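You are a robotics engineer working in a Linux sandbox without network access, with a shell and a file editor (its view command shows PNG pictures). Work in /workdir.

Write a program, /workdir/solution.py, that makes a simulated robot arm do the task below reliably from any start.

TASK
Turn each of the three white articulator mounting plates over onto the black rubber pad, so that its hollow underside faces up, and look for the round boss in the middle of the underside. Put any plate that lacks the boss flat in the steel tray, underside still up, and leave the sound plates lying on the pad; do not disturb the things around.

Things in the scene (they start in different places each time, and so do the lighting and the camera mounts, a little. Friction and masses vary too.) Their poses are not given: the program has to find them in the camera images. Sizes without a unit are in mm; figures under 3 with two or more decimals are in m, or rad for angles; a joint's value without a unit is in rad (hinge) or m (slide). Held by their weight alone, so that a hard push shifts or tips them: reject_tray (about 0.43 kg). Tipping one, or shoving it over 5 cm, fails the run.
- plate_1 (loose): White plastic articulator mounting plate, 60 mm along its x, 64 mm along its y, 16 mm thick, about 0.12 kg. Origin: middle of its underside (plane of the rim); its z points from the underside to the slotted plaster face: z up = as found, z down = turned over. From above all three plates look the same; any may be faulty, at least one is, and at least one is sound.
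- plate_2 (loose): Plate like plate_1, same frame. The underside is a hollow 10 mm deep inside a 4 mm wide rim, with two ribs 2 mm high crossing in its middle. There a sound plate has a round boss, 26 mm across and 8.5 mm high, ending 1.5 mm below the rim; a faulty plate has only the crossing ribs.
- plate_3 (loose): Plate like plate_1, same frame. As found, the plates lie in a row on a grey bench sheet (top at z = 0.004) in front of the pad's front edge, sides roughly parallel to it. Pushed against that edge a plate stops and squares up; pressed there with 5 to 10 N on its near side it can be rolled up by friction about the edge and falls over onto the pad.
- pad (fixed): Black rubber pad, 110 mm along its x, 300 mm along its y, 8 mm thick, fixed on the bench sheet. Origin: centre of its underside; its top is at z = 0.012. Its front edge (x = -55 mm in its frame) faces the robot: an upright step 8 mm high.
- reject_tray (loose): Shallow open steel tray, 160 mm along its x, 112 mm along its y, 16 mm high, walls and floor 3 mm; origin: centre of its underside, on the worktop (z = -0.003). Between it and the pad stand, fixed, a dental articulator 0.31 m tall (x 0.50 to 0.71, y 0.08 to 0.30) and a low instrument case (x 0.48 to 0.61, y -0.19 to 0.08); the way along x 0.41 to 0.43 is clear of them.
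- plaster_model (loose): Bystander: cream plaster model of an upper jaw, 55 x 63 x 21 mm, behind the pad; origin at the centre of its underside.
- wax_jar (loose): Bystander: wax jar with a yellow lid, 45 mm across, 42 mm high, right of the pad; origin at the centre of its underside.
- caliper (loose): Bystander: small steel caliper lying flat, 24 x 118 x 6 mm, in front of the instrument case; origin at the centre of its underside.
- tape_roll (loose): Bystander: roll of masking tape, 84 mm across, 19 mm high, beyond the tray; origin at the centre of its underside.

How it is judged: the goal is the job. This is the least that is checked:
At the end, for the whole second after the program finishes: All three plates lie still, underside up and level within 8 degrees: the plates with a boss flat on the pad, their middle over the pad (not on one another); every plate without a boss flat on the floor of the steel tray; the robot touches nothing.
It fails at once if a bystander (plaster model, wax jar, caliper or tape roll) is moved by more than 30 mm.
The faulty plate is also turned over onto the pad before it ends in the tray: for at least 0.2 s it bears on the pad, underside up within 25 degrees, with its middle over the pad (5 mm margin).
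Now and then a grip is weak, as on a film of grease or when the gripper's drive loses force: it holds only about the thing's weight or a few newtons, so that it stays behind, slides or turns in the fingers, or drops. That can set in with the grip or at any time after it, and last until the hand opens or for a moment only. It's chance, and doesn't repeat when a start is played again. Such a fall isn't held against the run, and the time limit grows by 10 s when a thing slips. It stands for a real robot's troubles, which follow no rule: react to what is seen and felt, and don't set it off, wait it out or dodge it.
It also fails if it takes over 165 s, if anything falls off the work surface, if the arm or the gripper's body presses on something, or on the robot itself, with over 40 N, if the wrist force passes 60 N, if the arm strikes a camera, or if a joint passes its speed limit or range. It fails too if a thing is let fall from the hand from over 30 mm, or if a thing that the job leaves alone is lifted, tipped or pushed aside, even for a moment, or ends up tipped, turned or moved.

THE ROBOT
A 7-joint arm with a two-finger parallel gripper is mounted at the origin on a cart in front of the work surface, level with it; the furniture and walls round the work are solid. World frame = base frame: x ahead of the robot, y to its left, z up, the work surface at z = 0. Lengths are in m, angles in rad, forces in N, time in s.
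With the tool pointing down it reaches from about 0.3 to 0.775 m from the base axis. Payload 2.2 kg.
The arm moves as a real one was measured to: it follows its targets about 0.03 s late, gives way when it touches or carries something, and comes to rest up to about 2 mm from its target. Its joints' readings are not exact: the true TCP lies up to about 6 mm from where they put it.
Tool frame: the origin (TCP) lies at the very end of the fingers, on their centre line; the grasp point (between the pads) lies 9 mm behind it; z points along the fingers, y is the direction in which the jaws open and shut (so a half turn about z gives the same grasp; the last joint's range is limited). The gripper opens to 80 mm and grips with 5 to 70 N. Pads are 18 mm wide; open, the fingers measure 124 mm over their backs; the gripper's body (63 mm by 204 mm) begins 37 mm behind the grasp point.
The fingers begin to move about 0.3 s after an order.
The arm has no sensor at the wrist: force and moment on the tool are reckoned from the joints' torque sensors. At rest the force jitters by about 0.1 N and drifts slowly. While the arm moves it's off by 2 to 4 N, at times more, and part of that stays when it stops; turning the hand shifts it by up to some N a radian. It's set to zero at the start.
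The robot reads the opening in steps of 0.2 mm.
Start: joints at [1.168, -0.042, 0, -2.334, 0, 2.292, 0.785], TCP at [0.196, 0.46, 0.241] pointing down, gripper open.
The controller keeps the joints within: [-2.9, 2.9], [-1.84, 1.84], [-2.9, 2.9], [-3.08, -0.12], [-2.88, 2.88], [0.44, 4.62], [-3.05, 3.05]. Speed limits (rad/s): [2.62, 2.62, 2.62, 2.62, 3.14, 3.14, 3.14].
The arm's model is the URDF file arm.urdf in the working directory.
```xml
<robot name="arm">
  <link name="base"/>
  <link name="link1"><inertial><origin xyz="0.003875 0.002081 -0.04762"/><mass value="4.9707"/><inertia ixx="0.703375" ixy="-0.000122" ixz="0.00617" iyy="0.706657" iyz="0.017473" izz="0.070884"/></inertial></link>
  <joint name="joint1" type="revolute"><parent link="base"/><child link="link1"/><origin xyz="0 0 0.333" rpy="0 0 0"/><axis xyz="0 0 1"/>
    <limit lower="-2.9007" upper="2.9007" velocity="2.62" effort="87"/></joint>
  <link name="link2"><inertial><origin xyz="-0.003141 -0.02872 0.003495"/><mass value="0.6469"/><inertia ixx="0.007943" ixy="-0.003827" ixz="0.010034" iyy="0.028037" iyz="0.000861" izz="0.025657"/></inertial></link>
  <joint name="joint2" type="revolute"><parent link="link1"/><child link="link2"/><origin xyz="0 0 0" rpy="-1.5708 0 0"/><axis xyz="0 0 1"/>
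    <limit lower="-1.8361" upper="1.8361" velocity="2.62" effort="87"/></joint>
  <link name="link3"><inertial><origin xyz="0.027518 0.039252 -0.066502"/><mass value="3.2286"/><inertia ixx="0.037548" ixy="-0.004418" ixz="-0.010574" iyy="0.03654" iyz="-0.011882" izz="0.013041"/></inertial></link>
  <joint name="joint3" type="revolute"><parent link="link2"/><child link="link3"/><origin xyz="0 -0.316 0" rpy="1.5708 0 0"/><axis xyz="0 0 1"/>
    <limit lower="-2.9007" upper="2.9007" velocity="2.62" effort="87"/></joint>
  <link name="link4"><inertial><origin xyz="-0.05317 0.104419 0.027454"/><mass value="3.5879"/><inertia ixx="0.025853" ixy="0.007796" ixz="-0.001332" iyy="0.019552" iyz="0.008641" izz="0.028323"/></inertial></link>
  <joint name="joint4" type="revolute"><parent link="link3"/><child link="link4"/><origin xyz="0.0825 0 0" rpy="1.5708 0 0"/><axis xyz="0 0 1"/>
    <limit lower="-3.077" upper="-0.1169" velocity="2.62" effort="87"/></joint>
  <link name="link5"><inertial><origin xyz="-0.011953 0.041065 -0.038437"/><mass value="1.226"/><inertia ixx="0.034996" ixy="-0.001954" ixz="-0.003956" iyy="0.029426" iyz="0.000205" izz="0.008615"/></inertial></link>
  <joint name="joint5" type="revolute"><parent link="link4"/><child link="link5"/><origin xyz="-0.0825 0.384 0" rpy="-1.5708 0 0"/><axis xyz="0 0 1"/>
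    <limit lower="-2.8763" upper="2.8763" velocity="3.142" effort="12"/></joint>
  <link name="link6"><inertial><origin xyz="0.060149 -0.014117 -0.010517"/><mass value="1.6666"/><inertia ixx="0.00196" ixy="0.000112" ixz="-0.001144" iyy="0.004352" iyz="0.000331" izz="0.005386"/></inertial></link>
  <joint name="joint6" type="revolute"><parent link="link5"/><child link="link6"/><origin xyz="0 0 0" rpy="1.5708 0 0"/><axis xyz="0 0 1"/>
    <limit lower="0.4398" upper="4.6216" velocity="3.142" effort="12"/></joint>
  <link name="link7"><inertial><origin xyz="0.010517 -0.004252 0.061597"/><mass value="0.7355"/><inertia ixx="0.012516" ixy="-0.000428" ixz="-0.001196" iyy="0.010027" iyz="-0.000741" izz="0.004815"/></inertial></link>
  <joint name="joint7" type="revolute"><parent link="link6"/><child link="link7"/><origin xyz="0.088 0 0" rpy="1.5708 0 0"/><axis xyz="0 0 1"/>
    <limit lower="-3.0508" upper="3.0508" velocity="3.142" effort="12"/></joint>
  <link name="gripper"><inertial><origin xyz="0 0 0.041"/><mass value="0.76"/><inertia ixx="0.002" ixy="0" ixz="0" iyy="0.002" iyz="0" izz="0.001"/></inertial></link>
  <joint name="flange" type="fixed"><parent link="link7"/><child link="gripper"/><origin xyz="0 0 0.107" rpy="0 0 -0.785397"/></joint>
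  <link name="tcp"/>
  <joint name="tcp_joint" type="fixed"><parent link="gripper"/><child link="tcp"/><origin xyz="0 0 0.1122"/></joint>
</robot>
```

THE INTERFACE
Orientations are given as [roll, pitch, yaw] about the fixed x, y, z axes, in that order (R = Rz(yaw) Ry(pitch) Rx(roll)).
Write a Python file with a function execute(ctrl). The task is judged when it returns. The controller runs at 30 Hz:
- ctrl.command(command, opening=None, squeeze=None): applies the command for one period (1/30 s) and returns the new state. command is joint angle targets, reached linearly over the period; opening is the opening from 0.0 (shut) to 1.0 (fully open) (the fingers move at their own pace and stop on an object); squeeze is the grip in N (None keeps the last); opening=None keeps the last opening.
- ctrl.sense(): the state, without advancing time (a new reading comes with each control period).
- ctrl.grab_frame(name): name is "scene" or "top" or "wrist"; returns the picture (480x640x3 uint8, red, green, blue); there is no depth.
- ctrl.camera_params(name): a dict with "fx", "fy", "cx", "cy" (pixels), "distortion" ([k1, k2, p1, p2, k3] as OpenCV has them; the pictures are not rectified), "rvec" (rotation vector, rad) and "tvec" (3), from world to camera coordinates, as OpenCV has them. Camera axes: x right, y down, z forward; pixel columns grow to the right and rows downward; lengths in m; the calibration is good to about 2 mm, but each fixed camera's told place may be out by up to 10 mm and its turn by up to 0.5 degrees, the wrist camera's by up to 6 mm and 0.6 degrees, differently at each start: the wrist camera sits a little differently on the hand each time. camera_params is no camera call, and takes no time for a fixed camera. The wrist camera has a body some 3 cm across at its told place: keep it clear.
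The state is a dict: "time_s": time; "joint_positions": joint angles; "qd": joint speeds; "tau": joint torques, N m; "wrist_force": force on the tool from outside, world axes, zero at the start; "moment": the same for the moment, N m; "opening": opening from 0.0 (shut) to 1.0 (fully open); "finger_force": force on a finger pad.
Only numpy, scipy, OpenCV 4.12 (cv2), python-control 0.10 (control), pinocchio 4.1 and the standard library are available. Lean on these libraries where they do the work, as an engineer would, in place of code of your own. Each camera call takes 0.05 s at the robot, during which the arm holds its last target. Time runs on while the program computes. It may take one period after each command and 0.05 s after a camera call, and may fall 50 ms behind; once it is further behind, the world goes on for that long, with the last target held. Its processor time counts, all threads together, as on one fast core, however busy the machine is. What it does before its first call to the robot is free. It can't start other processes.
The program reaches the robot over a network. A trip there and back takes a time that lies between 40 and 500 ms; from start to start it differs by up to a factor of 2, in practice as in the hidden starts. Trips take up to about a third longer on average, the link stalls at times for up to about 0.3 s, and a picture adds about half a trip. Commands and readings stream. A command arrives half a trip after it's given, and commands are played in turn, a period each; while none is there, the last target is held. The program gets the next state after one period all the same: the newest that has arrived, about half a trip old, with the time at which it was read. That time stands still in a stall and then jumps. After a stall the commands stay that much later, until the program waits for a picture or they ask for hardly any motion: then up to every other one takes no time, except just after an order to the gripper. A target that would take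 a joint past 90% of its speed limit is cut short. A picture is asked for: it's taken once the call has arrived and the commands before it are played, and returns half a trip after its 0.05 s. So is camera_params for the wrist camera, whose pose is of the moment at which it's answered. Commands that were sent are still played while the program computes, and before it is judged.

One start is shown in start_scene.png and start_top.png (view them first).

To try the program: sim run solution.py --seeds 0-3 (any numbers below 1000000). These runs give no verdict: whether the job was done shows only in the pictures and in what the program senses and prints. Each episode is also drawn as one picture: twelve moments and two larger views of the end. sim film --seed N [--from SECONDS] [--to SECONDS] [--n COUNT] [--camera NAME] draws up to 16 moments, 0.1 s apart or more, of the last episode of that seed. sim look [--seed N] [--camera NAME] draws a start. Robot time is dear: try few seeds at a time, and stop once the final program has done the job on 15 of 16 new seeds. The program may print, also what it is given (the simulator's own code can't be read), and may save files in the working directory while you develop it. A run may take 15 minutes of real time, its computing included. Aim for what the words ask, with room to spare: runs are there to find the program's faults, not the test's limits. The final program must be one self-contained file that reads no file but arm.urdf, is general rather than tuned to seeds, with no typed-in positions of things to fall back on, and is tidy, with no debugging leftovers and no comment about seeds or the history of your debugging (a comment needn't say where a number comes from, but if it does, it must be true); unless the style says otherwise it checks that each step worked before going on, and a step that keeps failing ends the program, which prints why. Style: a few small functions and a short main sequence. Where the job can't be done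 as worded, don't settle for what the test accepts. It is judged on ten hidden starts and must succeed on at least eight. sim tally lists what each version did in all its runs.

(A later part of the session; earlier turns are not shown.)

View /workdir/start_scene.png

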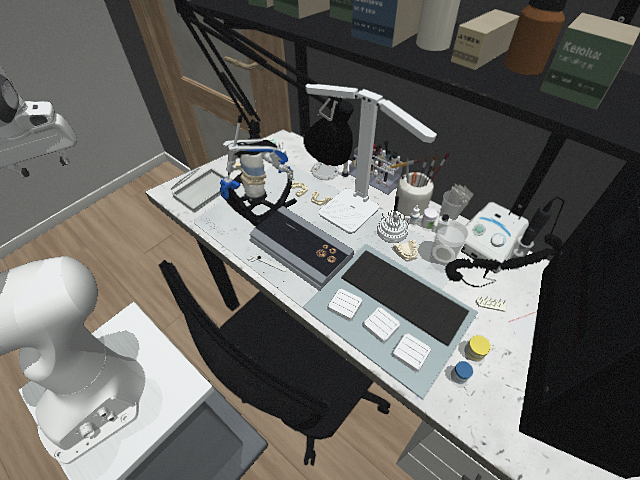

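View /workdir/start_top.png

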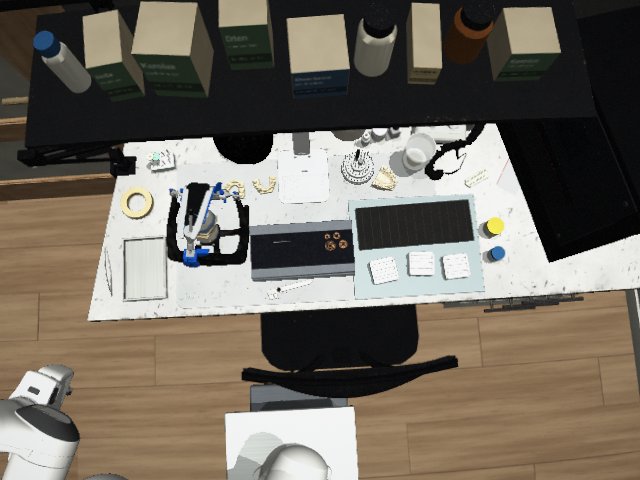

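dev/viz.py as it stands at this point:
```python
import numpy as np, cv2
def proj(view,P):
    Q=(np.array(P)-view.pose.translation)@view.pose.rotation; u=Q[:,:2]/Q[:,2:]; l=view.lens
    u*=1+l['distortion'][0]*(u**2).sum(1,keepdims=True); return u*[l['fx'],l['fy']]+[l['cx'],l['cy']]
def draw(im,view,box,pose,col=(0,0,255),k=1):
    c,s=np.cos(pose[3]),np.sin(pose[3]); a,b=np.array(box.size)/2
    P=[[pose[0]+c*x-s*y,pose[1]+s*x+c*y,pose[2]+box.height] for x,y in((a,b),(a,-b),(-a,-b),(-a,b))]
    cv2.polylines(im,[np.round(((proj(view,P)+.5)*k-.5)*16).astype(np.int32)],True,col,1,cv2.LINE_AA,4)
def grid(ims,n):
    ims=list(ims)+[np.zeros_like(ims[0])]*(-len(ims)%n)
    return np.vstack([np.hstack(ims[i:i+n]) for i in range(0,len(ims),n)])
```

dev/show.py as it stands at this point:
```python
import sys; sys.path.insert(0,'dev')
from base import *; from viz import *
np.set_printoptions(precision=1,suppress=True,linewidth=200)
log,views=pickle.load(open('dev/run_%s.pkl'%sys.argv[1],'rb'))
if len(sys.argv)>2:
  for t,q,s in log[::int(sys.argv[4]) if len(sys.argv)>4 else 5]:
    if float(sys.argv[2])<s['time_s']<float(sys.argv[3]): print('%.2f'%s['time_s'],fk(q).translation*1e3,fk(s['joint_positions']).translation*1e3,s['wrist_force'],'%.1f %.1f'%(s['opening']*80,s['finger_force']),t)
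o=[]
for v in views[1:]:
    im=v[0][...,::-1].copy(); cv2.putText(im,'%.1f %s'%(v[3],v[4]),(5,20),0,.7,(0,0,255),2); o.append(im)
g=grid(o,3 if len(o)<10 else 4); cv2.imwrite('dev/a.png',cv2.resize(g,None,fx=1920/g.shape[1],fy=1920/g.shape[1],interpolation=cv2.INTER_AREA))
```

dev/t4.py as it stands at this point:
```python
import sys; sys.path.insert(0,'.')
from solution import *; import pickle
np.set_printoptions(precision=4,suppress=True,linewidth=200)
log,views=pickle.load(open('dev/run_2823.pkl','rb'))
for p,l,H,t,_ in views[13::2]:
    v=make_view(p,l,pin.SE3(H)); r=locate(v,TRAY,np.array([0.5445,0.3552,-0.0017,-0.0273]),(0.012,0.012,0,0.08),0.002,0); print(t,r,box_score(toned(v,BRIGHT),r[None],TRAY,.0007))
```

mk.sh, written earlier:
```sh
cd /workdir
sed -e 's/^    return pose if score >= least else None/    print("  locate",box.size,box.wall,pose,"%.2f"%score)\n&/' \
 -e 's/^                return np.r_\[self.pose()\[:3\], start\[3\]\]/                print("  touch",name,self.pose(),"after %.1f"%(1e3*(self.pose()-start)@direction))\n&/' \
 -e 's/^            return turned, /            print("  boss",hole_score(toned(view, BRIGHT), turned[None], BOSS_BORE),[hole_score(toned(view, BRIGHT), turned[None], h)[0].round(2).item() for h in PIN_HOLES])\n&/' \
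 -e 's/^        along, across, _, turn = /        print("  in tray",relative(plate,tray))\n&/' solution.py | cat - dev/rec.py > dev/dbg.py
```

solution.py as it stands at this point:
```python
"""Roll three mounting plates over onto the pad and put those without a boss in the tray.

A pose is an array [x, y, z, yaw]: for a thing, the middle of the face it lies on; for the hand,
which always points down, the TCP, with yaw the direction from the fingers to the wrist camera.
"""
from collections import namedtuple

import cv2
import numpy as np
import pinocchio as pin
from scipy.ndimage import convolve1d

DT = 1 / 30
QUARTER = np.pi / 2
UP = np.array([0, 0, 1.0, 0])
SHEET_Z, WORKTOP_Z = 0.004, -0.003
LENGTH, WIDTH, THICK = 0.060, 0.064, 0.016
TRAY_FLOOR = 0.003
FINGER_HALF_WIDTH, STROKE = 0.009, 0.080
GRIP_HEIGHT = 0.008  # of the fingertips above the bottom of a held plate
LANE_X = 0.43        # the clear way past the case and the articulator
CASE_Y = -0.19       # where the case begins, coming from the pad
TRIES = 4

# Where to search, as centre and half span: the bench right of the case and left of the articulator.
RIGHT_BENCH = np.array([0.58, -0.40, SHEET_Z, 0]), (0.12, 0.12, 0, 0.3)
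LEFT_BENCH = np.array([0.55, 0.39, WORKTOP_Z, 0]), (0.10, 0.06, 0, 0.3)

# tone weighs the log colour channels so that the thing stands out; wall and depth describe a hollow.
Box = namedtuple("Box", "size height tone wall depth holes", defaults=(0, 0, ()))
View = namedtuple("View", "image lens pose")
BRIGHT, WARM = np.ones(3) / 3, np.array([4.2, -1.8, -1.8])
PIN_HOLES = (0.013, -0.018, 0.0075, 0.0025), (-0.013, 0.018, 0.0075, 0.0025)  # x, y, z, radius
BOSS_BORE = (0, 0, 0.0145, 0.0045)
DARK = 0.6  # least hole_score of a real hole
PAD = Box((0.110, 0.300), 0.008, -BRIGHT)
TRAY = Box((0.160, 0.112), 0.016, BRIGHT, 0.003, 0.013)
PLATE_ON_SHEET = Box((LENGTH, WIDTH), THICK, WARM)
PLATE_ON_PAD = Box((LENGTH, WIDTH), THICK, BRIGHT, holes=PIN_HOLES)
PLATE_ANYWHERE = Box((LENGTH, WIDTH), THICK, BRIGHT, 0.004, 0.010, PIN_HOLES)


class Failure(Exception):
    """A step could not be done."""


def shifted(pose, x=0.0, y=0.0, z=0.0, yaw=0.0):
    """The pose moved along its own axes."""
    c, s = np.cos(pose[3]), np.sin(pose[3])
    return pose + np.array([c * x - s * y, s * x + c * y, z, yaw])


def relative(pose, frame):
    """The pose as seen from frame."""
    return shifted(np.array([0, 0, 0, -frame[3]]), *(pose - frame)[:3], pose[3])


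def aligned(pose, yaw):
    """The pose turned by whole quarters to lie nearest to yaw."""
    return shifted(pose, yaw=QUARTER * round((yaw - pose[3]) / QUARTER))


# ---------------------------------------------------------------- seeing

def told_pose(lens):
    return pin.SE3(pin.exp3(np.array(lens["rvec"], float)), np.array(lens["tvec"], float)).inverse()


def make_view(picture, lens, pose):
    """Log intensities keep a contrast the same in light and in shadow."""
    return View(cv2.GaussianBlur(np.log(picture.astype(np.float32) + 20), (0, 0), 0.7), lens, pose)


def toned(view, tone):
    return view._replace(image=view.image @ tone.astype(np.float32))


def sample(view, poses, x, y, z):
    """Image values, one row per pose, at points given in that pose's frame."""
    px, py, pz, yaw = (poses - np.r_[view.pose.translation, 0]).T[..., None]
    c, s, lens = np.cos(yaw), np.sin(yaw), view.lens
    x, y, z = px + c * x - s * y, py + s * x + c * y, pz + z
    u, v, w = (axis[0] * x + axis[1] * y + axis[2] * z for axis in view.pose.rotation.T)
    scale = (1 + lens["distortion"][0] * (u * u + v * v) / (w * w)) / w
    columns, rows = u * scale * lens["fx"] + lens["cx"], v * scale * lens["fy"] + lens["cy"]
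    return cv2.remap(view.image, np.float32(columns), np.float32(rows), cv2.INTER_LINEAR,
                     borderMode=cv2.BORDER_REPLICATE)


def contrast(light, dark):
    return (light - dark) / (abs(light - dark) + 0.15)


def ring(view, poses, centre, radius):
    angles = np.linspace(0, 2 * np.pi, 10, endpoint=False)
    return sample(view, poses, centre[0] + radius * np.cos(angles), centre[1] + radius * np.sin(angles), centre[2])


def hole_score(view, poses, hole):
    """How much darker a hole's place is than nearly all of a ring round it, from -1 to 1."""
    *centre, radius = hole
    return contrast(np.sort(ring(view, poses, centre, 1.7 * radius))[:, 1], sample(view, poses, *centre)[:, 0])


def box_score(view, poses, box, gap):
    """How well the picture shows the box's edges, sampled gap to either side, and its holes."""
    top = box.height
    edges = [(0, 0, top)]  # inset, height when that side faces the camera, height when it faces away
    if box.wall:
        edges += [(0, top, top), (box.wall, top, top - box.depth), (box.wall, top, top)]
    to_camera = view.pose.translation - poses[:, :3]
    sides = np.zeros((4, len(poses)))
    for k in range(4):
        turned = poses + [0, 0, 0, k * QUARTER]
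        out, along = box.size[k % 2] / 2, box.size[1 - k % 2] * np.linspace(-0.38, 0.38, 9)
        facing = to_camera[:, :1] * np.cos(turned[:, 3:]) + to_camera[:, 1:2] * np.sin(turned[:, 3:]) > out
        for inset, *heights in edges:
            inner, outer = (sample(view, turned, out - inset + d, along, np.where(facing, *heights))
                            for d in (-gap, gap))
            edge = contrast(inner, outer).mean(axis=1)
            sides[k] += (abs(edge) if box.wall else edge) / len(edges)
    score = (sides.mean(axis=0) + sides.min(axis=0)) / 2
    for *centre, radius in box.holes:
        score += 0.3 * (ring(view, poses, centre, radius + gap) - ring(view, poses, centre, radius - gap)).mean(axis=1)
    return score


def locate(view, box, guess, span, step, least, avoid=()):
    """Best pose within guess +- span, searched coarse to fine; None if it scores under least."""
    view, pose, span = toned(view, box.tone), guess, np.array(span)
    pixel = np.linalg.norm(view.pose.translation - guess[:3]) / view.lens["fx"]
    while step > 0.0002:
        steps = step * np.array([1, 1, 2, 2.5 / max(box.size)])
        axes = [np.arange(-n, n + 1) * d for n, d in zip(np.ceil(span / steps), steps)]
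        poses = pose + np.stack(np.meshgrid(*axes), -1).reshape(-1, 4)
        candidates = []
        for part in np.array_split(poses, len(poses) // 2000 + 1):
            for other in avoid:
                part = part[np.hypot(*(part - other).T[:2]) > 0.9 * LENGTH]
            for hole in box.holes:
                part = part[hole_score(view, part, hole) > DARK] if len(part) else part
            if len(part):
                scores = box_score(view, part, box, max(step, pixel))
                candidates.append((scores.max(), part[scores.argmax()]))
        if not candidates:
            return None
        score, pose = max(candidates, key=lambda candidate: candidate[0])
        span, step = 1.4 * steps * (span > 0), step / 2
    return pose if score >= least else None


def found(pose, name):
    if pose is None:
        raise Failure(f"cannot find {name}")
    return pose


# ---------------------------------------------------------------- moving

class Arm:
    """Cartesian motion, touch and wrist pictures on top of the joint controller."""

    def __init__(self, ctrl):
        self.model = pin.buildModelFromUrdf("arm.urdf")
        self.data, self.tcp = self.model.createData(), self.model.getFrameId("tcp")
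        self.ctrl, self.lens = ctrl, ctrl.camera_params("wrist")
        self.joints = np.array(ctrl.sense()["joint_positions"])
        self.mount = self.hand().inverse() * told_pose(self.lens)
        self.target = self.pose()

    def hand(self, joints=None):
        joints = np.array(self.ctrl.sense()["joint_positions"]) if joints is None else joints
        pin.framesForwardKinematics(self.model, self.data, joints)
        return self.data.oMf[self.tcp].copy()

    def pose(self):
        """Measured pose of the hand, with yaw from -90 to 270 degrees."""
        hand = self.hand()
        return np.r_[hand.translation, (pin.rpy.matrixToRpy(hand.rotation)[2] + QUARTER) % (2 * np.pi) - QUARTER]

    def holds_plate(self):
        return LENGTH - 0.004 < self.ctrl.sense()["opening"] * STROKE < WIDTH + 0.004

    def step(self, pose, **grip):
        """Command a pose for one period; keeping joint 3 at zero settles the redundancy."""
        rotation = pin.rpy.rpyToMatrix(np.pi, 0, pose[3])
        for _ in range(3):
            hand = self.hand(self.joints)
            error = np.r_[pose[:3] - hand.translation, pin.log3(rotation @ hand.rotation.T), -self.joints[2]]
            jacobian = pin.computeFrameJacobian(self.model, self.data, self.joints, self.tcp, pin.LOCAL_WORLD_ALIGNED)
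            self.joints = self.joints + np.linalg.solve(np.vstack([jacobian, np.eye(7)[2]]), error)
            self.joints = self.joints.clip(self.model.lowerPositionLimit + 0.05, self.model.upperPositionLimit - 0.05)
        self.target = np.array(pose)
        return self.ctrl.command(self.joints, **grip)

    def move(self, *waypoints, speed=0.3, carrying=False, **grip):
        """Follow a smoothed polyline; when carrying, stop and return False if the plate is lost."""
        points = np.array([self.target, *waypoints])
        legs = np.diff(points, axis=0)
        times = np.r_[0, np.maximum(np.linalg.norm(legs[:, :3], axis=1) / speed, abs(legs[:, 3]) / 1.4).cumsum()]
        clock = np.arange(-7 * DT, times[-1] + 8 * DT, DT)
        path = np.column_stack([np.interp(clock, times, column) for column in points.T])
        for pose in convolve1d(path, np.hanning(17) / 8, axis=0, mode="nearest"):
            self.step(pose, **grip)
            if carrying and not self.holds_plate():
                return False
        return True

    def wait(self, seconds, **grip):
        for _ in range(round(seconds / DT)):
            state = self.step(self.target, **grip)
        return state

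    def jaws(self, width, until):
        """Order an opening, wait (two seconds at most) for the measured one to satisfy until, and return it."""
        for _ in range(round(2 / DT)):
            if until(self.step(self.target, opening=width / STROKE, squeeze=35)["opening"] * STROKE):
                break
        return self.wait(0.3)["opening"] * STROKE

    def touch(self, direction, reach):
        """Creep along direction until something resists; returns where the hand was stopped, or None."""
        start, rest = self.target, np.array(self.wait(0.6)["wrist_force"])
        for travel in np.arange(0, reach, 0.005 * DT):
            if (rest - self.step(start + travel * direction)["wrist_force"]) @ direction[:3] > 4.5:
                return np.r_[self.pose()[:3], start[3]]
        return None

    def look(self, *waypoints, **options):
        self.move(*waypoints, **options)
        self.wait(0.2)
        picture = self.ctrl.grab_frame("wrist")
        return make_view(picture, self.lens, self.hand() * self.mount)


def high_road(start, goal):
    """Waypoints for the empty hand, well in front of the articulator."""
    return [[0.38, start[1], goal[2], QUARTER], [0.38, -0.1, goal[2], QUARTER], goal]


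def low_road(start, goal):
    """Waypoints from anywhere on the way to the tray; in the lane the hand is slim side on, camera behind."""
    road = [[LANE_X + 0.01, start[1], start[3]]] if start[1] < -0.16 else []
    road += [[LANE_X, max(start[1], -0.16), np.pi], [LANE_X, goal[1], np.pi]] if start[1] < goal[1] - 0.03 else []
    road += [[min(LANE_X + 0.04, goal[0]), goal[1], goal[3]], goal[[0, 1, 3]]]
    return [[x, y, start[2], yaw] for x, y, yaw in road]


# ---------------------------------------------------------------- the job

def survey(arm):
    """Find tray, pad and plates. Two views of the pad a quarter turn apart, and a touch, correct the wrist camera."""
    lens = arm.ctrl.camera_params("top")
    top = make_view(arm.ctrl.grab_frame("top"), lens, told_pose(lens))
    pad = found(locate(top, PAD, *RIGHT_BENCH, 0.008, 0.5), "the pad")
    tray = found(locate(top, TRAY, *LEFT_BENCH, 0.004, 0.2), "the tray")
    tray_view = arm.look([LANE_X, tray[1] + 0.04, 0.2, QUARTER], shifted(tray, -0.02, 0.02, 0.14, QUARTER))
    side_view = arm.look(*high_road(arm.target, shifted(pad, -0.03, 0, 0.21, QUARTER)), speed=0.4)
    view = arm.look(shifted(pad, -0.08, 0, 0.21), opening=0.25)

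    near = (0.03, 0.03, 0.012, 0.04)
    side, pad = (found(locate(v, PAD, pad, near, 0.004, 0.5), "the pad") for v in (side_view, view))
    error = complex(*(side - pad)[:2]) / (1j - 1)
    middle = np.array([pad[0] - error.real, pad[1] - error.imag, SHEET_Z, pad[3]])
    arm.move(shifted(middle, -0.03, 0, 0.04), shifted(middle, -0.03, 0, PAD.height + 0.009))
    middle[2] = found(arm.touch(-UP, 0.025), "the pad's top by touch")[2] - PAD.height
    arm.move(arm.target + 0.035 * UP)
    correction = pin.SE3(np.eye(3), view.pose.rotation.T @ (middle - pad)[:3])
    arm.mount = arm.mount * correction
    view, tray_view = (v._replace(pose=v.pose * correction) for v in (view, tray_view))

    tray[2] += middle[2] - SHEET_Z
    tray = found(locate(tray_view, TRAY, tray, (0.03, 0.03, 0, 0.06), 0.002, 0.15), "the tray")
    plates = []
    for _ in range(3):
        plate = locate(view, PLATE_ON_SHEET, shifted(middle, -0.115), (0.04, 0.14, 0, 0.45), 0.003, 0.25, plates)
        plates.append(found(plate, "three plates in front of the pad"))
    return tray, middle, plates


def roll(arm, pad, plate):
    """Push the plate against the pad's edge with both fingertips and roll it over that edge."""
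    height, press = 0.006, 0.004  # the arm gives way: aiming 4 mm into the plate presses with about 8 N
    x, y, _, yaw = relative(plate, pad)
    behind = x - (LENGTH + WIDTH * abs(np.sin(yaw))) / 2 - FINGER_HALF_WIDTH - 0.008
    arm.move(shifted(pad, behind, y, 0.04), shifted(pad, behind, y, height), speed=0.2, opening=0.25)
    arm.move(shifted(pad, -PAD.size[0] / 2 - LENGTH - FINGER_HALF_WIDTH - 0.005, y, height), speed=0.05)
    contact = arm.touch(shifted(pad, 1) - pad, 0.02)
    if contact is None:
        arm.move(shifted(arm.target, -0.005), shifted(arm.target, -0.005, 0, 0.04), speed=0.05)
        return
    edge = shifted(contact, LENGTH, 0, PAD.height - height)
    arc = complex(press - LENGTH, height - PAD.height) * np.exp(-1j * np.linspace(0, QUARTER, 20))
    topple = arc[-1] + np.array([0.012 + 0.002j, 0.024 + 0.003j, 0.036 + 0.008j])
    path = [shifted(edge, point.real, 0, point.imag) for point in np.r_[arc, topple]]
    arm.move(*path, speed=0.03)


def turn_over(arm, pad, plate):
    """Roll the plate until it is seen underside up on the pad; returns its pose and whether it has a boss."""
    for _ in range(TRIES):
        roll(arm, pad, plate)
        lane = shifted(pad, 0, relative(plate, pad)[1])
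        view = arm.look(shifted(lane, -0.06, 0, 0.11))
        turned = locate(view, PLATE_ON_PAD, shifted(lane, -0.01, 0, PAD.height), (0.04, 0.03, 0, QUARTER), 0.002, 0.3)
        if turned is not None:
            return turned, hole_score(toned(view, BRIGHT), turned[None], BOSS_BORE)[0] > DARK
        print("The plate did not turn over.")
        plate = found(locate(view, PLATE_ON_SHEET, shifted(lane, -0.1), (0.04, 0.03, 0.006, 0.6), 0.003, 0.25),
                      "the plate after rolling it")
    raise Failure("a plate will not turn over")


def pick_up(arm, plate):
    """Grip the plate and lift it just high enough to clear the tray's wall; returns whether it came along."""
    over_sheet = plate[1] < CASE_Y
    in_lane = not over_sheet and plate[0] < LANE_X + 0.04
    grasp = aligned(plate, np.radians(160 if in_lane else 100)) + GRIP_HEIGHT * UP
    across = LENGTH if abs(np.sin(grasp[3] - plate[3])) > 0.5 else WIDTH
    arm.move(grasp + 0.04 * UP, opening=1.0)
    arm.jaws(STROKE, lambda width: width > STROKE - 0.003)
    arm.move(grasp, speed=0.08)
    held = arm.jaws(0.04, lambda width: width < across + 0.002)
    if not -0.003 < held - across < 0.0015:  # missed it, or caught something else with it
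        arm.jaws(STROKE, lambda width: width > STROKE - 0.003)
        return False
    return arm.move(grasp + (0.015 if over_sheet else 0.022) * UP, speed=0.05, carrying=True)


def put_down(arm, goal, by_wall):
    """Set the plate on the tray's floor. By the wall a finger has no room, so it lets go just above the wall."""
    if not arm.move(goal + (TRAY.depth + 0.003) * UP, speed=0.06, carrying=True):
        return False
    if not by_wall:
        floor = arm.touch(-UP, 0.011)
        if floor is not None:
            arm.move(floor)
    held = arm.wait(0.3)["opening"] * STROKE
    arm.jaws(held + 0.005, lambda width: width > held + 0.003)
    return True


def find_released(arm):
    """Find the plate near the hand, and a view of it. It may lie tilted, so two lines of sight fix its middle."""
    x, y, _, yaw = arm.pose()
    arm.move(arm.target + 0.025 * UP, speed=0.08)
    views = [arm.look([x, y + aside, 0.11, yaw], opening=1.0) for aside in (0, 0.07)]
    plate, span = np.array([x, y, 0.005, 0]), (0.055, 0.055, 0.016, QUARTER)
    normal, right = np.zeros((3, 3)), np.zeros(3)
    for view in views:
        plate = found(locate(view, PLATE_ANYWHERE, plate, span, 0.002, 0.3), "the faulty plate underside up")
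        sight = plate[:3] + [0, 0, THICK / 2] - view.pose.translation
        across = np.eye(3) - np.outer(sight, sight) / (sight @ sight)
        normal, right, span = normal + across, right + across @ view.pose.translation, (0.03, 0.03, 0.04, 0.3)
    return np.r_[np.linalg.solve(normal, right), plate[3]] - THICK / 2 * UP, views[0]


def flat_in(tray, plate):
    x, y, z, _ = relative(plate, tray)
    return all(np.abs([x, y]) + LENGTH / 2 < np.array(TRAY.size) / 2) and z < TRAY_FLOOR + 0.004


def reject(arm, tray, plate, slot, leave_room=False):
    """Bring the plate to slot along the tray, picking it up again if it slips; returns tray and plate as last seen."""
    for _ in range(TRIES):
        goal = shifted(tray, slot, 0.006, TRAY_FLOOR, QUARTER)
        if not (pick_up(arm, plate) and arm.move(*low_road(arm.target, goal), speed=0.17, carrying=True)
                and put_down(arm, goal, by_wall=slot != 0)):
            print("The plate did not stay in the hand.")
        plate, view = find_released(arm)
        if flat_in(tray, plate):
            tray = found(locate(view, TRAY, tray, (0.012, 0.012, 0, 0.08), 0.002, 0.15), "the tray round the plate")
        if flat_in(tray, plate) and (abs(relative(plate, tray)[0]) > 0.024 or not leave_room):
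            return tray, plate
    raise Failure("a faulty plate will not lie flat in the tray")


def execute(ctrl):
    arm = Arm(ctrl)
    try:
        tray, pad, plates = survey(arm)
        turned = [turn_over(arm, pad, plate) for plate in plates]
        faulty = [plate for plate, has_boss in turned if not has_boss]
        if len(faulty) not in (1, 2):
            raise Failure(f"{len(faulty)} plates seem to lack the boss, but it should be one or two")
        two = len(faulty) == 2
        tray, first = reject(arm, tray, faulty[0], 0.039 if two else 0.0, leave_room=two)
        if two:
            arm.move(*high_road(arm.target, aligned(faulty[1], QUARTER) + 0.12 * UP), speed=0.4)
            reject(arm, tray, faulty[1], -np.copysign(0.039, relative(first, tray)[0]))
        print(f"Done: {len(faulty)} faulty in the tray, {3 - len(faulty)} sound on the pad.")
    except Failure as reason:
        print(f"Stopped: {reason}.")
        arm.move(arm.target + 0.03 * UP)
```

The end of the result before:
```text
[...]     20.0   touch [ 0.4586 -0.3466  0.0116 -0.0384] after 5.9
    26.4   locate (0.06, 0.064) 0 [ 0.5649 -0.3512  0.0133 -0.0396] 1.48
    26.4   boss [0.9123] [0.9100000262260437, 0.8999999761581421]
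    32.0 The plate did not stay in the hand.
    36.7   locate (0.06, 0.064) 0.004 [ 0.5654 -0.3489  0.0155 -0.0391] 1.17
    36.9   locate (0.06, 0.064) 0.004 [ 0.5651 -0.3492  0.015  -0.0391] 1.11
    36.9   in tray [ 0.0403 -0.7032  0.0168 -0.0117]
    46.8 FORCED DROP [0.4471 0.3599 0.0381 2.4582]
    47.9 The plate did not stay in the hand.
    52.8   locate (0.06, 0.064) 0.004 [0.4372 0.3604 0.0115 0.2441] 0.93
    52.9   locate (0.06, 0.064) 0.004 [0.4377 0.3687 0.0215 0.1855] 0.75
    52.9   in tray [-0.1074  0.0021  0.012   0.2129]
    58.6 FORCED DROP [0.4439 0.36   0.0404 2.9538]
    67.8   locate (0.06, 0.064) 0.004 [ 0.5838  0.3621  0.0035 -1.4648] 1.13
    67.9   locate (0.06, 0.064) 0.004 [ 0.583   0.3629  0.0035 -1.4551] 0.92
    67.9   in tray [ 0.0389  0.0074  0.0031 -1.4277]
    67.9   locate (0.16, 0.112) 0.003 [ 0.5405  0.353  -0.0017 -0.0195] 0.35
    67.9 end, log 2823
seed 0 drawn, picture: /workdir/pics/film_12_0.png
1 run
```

```bash
cd /workdir; cat > dev/t4.py <<'E'
import sys; sys.path[:0]=['.','dev']
from solution import *; import pickle; from viz import *
np.set_printoptions(precision=4,suppress=True,linewidth=200)
o=[]
for n,g,ids in(('2823',[0.5445,0.3552,-0.0017,-0.0273],(1,7,8,9)),('6617',[0.502,0.347,-0.0017,0.0352],(1,7))):
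  log,views=pickle.load(open('dev/run_%s.pkl'%n,'rb'))
  for i in ids:
    p,l,H,t,_=views[i]
    v=make_view(p,l,pin.SE3(H)); r=locate(v,TRAY,np.array(g),(0.012,0.012,0,0.08),0.002,0); print(t,r,box_score(toned(v,BRIGHT),r[None],TRAY,.0007))
    r2=locate(v,TRAY,np.array(g),(0.012,0.012,0.006,0.05),0.001,0); print('   ',r2,box_score(toned(v,BRIGHT),r2[None],TRAY,.0007))
    im=cv2.resize(p[...,::-1],None,fx=2,fy=2,interpolation=cv2.INTER_CUBIC); draw(im,v,TRAY,r,k=2); draw(im,v,TRAY,r2,(0,255,0),k=2); o.append(im[280:860,320:1240])
cv2.imwrite('dev/a.png',grid(o,2))
E
python3 dev/show.py 2823 58.4 60 3; python3 dev/t4.py
```

View /workdir/dev/a.png

```text
58.43 [439.  360.   40.4] [437.5 360.   39.3] [-5.9 -6.7 -2.6] 64.3 33.8 reject/move/bad
58.52 [441.3 360.   40.4] [437.4 359.9  39.3] [-5.9 -6.2 -2.4] 64.3 33.8 reject/move/bad
58.63 [443.9 360.   40.4] [437.3 359.9  39.2] [-5.8 -6.2 -2.7] 64.3 33.8 reject/move/bad
58.71 [446.5 360.   40.4] [437.3 359.9  39.2] [-5.9 -5.8 -2.8] 64.3 33.8 reject/move/bad
58.81 [449.1 360.   40.4] [437.4 359.7  39.2] [-5.9 -4.2 -3.2] 64.3 33.8 reject/move/bad
58.92 [451.7 360.   40.4] [438.6 359.   39.5] [-8.2 -5.  -2.7] 64.3 33.8 reject/move/bad
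59.03 [454.2 360.   40.4] [441.1 358.5  40.4] [-6.4 -6.  -1.3] 64.3 33.8 reject/move/bad
59.10 [456.8 360.   40.4] [443.  358.5  40.5] [-8.7 -5.5 -2.3] 64.3 33.8 reject/move/bad
59.20 [459.4 360.   40.4] [445.6 358.6  40.1] [-7.7 -3.9 -1.5] 64.3 33.8 reject/move/bad
59.33 [462.  359.9  40.4] [448.7 358.6  39.9] [-6.8 -2.5 -3.8] 64.3 33.8 reject/move/bad
59.42 [464.6 359.9  40.4] [451.3 358.6  40.1] [-7.6 -3.7 -2.2] 64.3 33.8 reject/move/bad
59.52 [468.1 359.9  40.4] [453.9 358.6  40.1] [-8.2 -2.2 -1.7] 64.3 33.8 reject/move/bad
59.61 [475.  359.9  40.4] [456.  358.6  40. ] [-7.3 -1.2 -1.2] 64.3 33.8 reject/move/bad
59.72 [487.  359.9  40.4] [458.8 358.6  40. ] [-7.2 -0.7 -2.1] 64.3 33.8 reject/move/bad
59.83 [502.8 359.9  40.4] [461.6 358.6  40. ] [-4.8  0.7 -1. ] 64.3 33.8 reject/move/bad
59.92 [519.7 359.9  40.4] [464.2 358.6  40. ] [-4.3  0.  -2.1] 64.3 33.8 reject/move/bad
3.7333 [ 0.5445  0.3495 -0.0017 -0.0156] [0.3111]
    [ 0.5428  0.3529  0.0028 -0.0156] [0.3205]
50.45 [ 0.5297  0.3559 -0.0017 -0.0195] [0.2136]
    [ 0.5415  0.3537 -0.0012 -0.0273] [0.2828]
52.125 [ 0.5423  0.3549 -0.0017 -0.0117] [0.2072]
    [ 0.542   0.3557 -0.0007 -0.0117] [0.2141]
65.325 [ 0.5405  0.3532 -0.0017 -0.0195] [0.3508]
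    [ 0.5407  0.3532 -0.0012 -0.0195] [0.3532]
3.3667 [ 0.5012  0.3468 -0.0017  0.0313] [0.3908]
    [ 0.5012  0.347  -0.0012  0.0313] [0.3943]
68.7917 [ 0.4995  0.3473 -0.0017  0.0352] [0.2809]
    [0.4993 0.3465 0.0003 0.0352] [0.3064]
```

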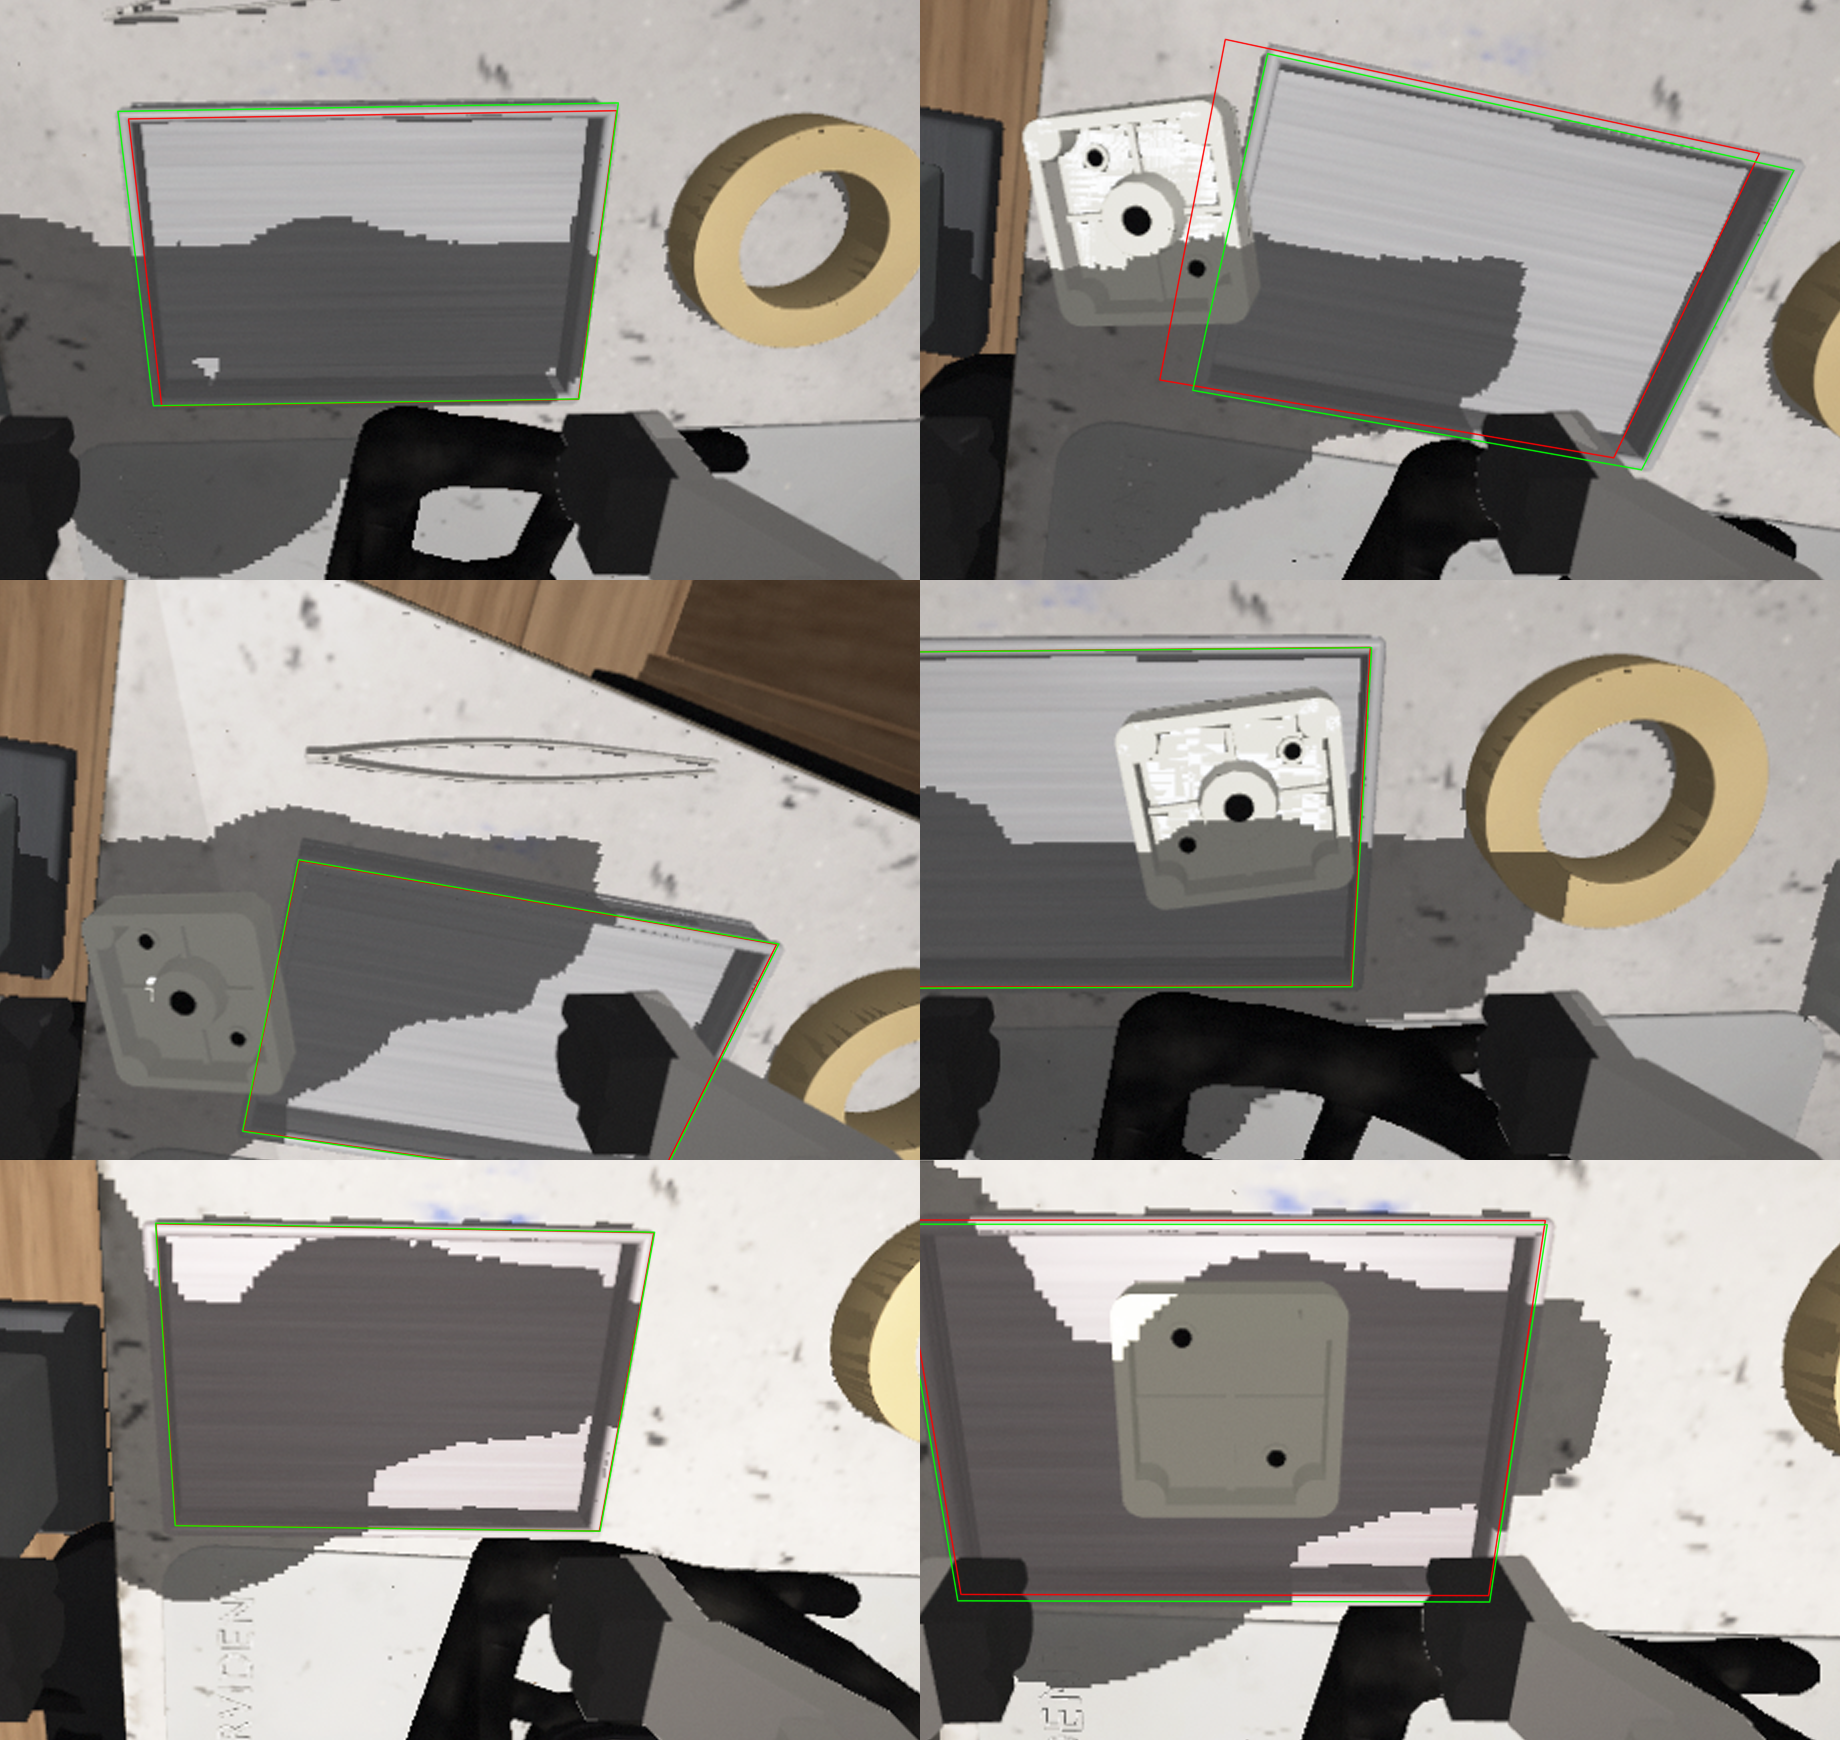

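```bash
cd /workdir; cat > dev/t5.py <<'E'
import sys; sys.path[:0]=['.','dev']
from solution import *; import pickle,itertools
np.set_printoptions(precision=1,suppress=True,linewidth=200)
V=[]
for n,g,ids in(('2823',[0.543,0.354,-0.0017,-0.02],(1,7,8,9)),('6617',[0.501,0.347,-0.0017,0.0352],(1,7))):
  log,views=pickle.load(open('dev/run_%s.pkl'%n,'rb'))
  for i in ids:
    p,l,H,t,_=views[i]; V.append((make_view(p,l,pin.SE3(H)),np.array(g)+(i==1)*.001*UP))
R=[]
for ex,w,h in itertools.product((0,.001,.002,.003,.004),(.003,.0035,.004,.0045,.005),(.016,.017,.018)):
    B=Box((.16+ex,.112+ex),h,BRIGHT,w,h-.003); S=[];P=[]
    for v,g in V:
        r=locate(v,B,g,(.006,.006,0,.02),.001,0); S.append(box_score(toned(v,BRIGHT),r[None],B,.0007)[0]); P.append((r-g)[:2]*1e3)
    R.append((np.mean(S),ex,w,h,np.array(S)*100,np.array(P).T.ravel()))
print(R[0])
for r in sorted(R,key=lambda r:-r[0])[:8]: print(*r)
E
python3 dev/t5.py
```

```text
(np.float64(0.301069140520364), 0, 0.003, 0.016, array([29.6, 28.2, 20.7, 35.2, 39.4, 27.5]), array([ 1.5, -1.2, -0.8, -2.7,  0.2, -1.5, -2.2, -0.5,  1. , -1. ,  0. , -1.5]))
0.301069140520364 0 0.003 0.016 [29.6 28.2 20.7 35.2 39.4 27.5] [ 1.5 -1.2 -0.8 -2.7  0.2 -1.5 -2.2 -0.5  1.  -1.   0.  -1.5]
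0.2992352578536763 0.001 0.003 0.016 [30.8 27.4 21.6 33.3 36.5 30.1] [-0.5 -0.8 -0.3 -0.7  0.5 -2.  -3.   1.   0.8 -1.  -0.2  0.2]
0.2980846727732569 0.004 0.0045 0.017 [35.3 27.1 18.1 31.1 34.8 32.5] [-0.8 -0.5  0.  -2.  -2.  -1.  -3.5  1.   5.  -1.   0.  -1.2]
0.29806595113283646 0.002 0.003 0.016 [31.7 27.2 19.3 35.4 32.6 32.6] [ 0.  -2.   0.  -0.8 -1.2 -0.8 -2.7  0.7  1.   0.  -0.8 -0.5]
0.2968236858335634 0.004 0.0045 0.016 [36.2 26.3 18.3 29.  35.1 33.3] [-0.8 -0.2  0.  -2.  -2.  -1.  -4.   0.8 -0.5  0.5 -0.3 -1.5]
0.29662167502829107 0.004 0.005 0.017 [36.9 25.2 19.3 32.  33.2 31.4] [-0.5 -0.8 -5.  -2.  -2.  -1.2 -3.5  1.3  5.7 -1.   3.2 -1. ]
0.2956038413879772 0.003 0.0035 0.016 [30.2 26.8 19.4 33.8 34.  33.1] [ 0.  -1.2  0.2 -1.2 -2.  -1.3 -3.5  1.   0.   0.  -1.  -0.5]
0.29491709312424064 0.002 0.0035 0.017 [33.5 26.3 18.6 32.8 33.6 32.1] [-0.2 -1.5 -0.2 -2.5 -2.5 -1.3 -3.8  1.   0.7  0.5 -0.5  0. ]
```

```bash
cd /workdir; python3 - <<'E'
s=open('solution.py').read()
def rep(a,b):
    global s
    assert s.count(a)==1,a
    s=s.replace(a,b)
rep('TRAY = Box((0.160, 0.112), 0.016, BRIGHT, 0.003, 0.013)','TRAY = Box((0.162, 0.114), 0.016, BRIGHT, 0.003, 0.013)  # its rounded lip looks 2 mm over size')
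rep('''    tray_view = arm.look([LANE_X, tray[1] + 0.04, 0.2, QUARTER], shifted(tray, -0.02, 0.02, 0.14, QUARTER))''','''    tray_view = arm.look([LANE_X, tray[1] + 0.04, 0.2, QUARTER], above_tray(tray))''')
rep('''found(locate(tray_view, TRAY, tray, (0.03, 0.03, 0, 0.06), 0.002, 0.15), "the tray")''','find_tray(tray_view, tray)')
rep('''found(locate(view, TRAY, tray, (0.012, 0.012, 0, 0.08), 0.002, 0.15), "the tray round the plate")''','find_tray(arm.look(above_tray(tray)), tray)')
rep('''def survey(arm):''','''def above_tray(tray):
    return shifted(tray, -0.01, 0.02, 0.14, QUARTER)


def find_tray(view, guess):
    return found(locate(view, TRAY, guess, (0.03, 0.03, 0, 0.06), 0.001, 0.15), "the tray")


def survey(arm):''')
rep(', and a view of it. It','. It'); rep(' * UP, views[0]',' * UP'); rep('plate, view = find_released','plate = find_released')
rep('''    views = [arm.look([x, y + aside, 0.11, yaw], opening=1.0) for aside in (0, 0.07)]
''','')
rep('''    for view in views:
''','''    for aside in (0, 0.07):
        view = arm.look([x, y + aside, 0.11, yaw], opening=1.0)
''')
rep('(TRAY.depth + 0.003)','(THICK + 0.0015)'); rep('arm.touch(-UP, 0.011)','arm.touch(-UP, 0.0125)')
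s=s.replace('0.039','0.037')
open('solution.py','w').write(s)
E
sed -i 's/plate, view = find/plate = find/' dev/mk.sh; sh dev/mk.sh; sim run dev/dbg.py --seeds 4-7 | grep -v "(0.11, 0.3)"
```

```text
seed 4: ran (78.68 s, 1.49 s of it while the program computed)
  peaks (forces smoothed over 0.04 s; joint_speed as a share of its limit): {'wrist_N': 10.86, 'joint_speed': 0.53}
  printed:
    1.2   locate (0.162, 0.114) 0.003 [ 0.5238  0.359  -0.003   0.0656] 0.59
    15.0   touch [ 0.5665 -0.3485  0.0133  0.0499] after 7.7
    15.8   locate (0.162, 0.114) 0.003 [ 0.5358  0.3575 -0.0017  0.0694] 0.46
    15.8   locate (0.06, 0.064) 0 [ 0.4823 -0.3539  0.0053  0.004 ] 0.73
    15.8   locate (0.06, 0.064) 0 [ 0.4748 -0.2538  0.0053  0.1505] 0.65
    15.8   locate (0.06, 0.064) 0 [ 0.4883 -0.4495  0.0053  0.1505] 0.54
    21.3   touch [ 0.4744 -0.3538  0.0115  0.0494] after 5.7
    27.7   locate (0.06, 0.064) 0 [ 0.58   -0.3478  0.0133  0.0479] 1.40
    27.7   boss [-0.3171] [0.8799999952316284, 0.8999999761581421]
    33.5   touch [ 0.4697 -0.2538  0.0116  0.0492] after 5.9
    40.0   locate (0.06, 0.064) 0 [ 0.5765 -0.2533  0.0133  0.0479] 1.38
    40.0   boss [0.8939] [0.8899999856948853, 0.8999999761581421]
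    46.0   touch [ 0.4788 -0.4493  0.0114  0.0494] after 5.6
    52.4   locate (0.06, 0.064) 0 [ 0.5849 -0.448   0.0133  0.0382] 1.34
    52.4   boss [0.8935] [0.8899999856948853, 0.8999999761581421]
    73.2   locate (0.06, 0.064) 0.004 [0.5353 0.3635 0.004  0.0684] 1.05
    75.1   locate (0.06, 0.064) 0.004 [0.5348 0.3635 0.0035 0.0684] 0.87
    75.1   in tray [-0.0003  0.0057  0.0047 -0.0011]
    77.1   locate (0.162, 0.114) 0.003 [ 0.5363  0.3575 -0.0017  0.0733] 0.50
    77.1 Done: 1 faulty in the tray, 2 sound on the pad.
    77.1 end, log 3722
seed 5: ran (80.24 s, 1.58 s of it while the program computed)
  peaks (forces smoothed over 0.04 s; joint_speed as a share of its limit): {'wrist_N': 13.27, 'joint_speed': 0.53}
  printed:
    1.2   locate (0.162, 0.114) 0.003 [ 0.5262  0.3508 -0.003  -0.0077] 0.49
    14.8   touch [ 0.5634 -0.3458  0.0133 -0.0397] after 7.7
    15.7   locate (0.162, 0.114) 0.003 [ 0.531   0.3515 -0.0017 -0.0077] 0.52
    15.7   locate (0.06, 0.064) 0 [ 0.4792 -0.2477  0.0053 -0.1442] 0.67
    15.7   locate (0.06, 0.064) 0 [ 0.4751 -0.3366  0.0053 -0.2028] 0.52
    15.8   locate (0.06, 0.064) 0 [ 0.4796 -0.433   0.0053  0.0902] 0.49
    21.9   touch [ 0.4749 -0.2476  0.0117 -0.0396] after 5.4
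    28.4   locate (0.06, 0.064) 0 [ 0.5802 -0.2505  0.0133 -0.0417] 1.55
    28.4   boss [0.9158] [0.9100000262260437, 0.9200000166893005]
    34.6   touch [ 0.4721 -0.3363  0.0115 -0.0395] after 6.2
    41.1   locate (0.06, 0.064) 0 [ 0.5778 -0.3362  0.0133 -0.0417] 1.50
    41.1   boss [0.9149] [0.8999999761581421, 0.9200000166893005]
    47.0   touch [ 0.4688 -0.4321  0.0114 -0.0394] after 6.9
    53.5   locate (0.06, 0.064) 0 [ 0.5738 -0.4402  0.0133 -0.0417] 1.47
    53.5   boss [-0.4909] [0.8700000047683716, 0.9200000166893005]
    74.7   locate (0.06, 0.064) 0.004 [ 0.5299  0.3562  0.003  -0.0098] 1.13
    76.7   locate (0.06, 0.064) 0.004 [ 0.5291  0.356   0.0025 -0.0098] 1.13
    76.7   in tray [-0.0015  0.0046  0.0044 -0.002 ]
    78.6   locate (0.162, 0.114) 0.003 [ 0.531   0.3518 -0.0017 -0.0077] 0.52
    78.6 Done: 1 faulty in the tray, 2 sound on the pad.
    78.6 end, log 3327
seed 6: ran (78.55 s, 1.55 s of it while the program computed)
  peaks (forces smoothed over 0.04 s; joint_speed as a share of its limit): {'wrist_N': 11.89, 'joint_speed': 0.54}
  printed:
    1.2   locate (0.162, 0.114) 0.003 [ 0.4913  0.3545 -0.003   0.0116] 0.54
    14.7   touch [ 0.5658 -0.3448  0.0133 -0.0604] after 7.7
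    15.5   locate (0.162, 0.114) 0.003 [ 0.4963  0.3555 -0.0017  0.    ] 0.48
    15.6   locate (0.06, 0.064) 0 [ 0.497  -0.3429  0.0053 -0.0332] 0.62
    15.6   locate (0.06, 0.064) 0 [ 0.4872 -0.2436  0.0053 -0.165 ] 0.55
    15.6   locate (0.06, 0.064) 0 [ 0.4876 -0.4326  0.0053 -0.0918] 0.55
    21.0   touch [ 0.4737 -0.3412  0.0116 -0.0613] after 5.8
    27.5   locate (0.06, 0.064) 0 [ 0.5799 -0.3493  0.0133 -0.0625] 1.45
    27.5   boss [0.9118] [0.8999999761581421, 0.9100000262260437]
    33.2   touch [ 0.4797 -0.243   0.0116 -0.0609] after 5.7
    39.6   locate (0.06, 0.064) 0 [ 0.5861 -0.2477  0.0133 -0.0625] 1.47
    39.6   boss [0.9123] [0.8999999761581421, 0.9100000262260437]
    45.5   touch [ 0.4681 -0.4309  0.0114 -0.0609] after 5.8
    52.0   locate (0.06, 0.064) 0 [ 0.5745 -0.4364  0.0133 -0.0625] 1.46
    52.0   boss [-0.3508] [0.8999999761581421, 0.9100000262260437]
    73.0   locate (0.06, 0.064) 0.004 [ 0.4961  0.3622  0.0035 -0.0098] 1.15
    75.0   locate (0.06, 0.064) 0.004 [0.4958 0.3615 0.0025 0.    ] 1.23
    75.0   in tray [-0.0003  0.0067  0.0052  0.    ]
    77.0   locate (0.162, 0.114) 0.003 [ 0.4973  0.3555 -0.0017  0.    ] 0.48
    77.0 Done: 1 faulty in the tray, 2 sound on the pad.
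    77.0 end, log 1178
seed 7: ran (74.88 s, 1.5 s of it while the program computed)
  peaks (forces smoothed over 0.04 s; joint_speed as a share of its limit): {'wrist_N': 12.31, 'joint_speed': 0.54}
  printed:
    1.1   locate (0.162, 0.114) 0.003 [ 0.5373  0.3622 -0.003  -0.0579] 0.55
    12.1   touch [ 0.559  -0.3443  0.0135 -0.0354] after 7.5
    13.0   locate (0.162, 0.114) 0.003 [ 0.5435  0.3585 -0.0015 -0.0579] 0.44
    13.0   locate (0.06, 0.064) 0 [ 0.4877 -0.3426  0.0055 -0.1254] 0.73
    13.0   locate (0.06, 0.064) 0 [ 0.481  -0.2421  0.0055 -0.0229] 0.72
    13.1   locate (0.06, 0.064) 0 [ 0.4716 -0.4382  0.0055  0.0797] 0.57
    18.4   touch [ 0.4674 -0.3414  0.0117 -0.0363] after 5.7
    24.7   locate (0.06, 0.064) 0 [ 0.5746 -0.3428  0.0135 -0.0375] 1.52
    24.7   boss [0.9188] [0.8999999761581421, 0.9200000166893005]
    30.2   touch [ 0.4713 -0.2416  0.0118 -0.036 ] after 5.8
    36.6   locate (0.06, 0.064) 0 [ 0.5786 -0.2457  0.0135 -0.0375] 1.54
    36.6   boss [-0.3253] [0.8999999761581421, 0.9200000166893005]
    42.4   touch [ 0.4634 -0.4374  0.0116 -0.0359] after 5.2
    48.8   locate (0.06, 0.064) 0 [ 0.571  -0.4449  0.0135 -0.0375] 1.46
    48.8   boss [0.9188] [0.8999999761581421, 0.9200000166893005]
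    69.5   locate (0.06, 0.064) 0.004 [ 0.5431  0.3653  0.004  -0.0684] 1.11
    71.4   locate (0.06, 0.064) 0.004 [ 0.5434  0.3648  0.0035 -0.0586] 1.18
    71.4   in tray [-0.0006  0.0069  0.0059 -0.0007]
    73.3   locate (0.162, 0.114) 0.003 [ 0.5435  0.3585 -0.0015 -0.0579] 0.45
    73.3 Done: 1 faulty in the tray, 2 sound on the pad.
    73.3 end, log 6854
seed 4 drawn, picture: /workdir/pics/film_16_4.png
seed 5 drawn, picture: /workdir/pics/film_16_5.png
seed 6 drawn, picture: /workdir/pics/film_16_6.png
seed 7 drawn, picture: /workdir/pics/film_16_7.png
4 run
```

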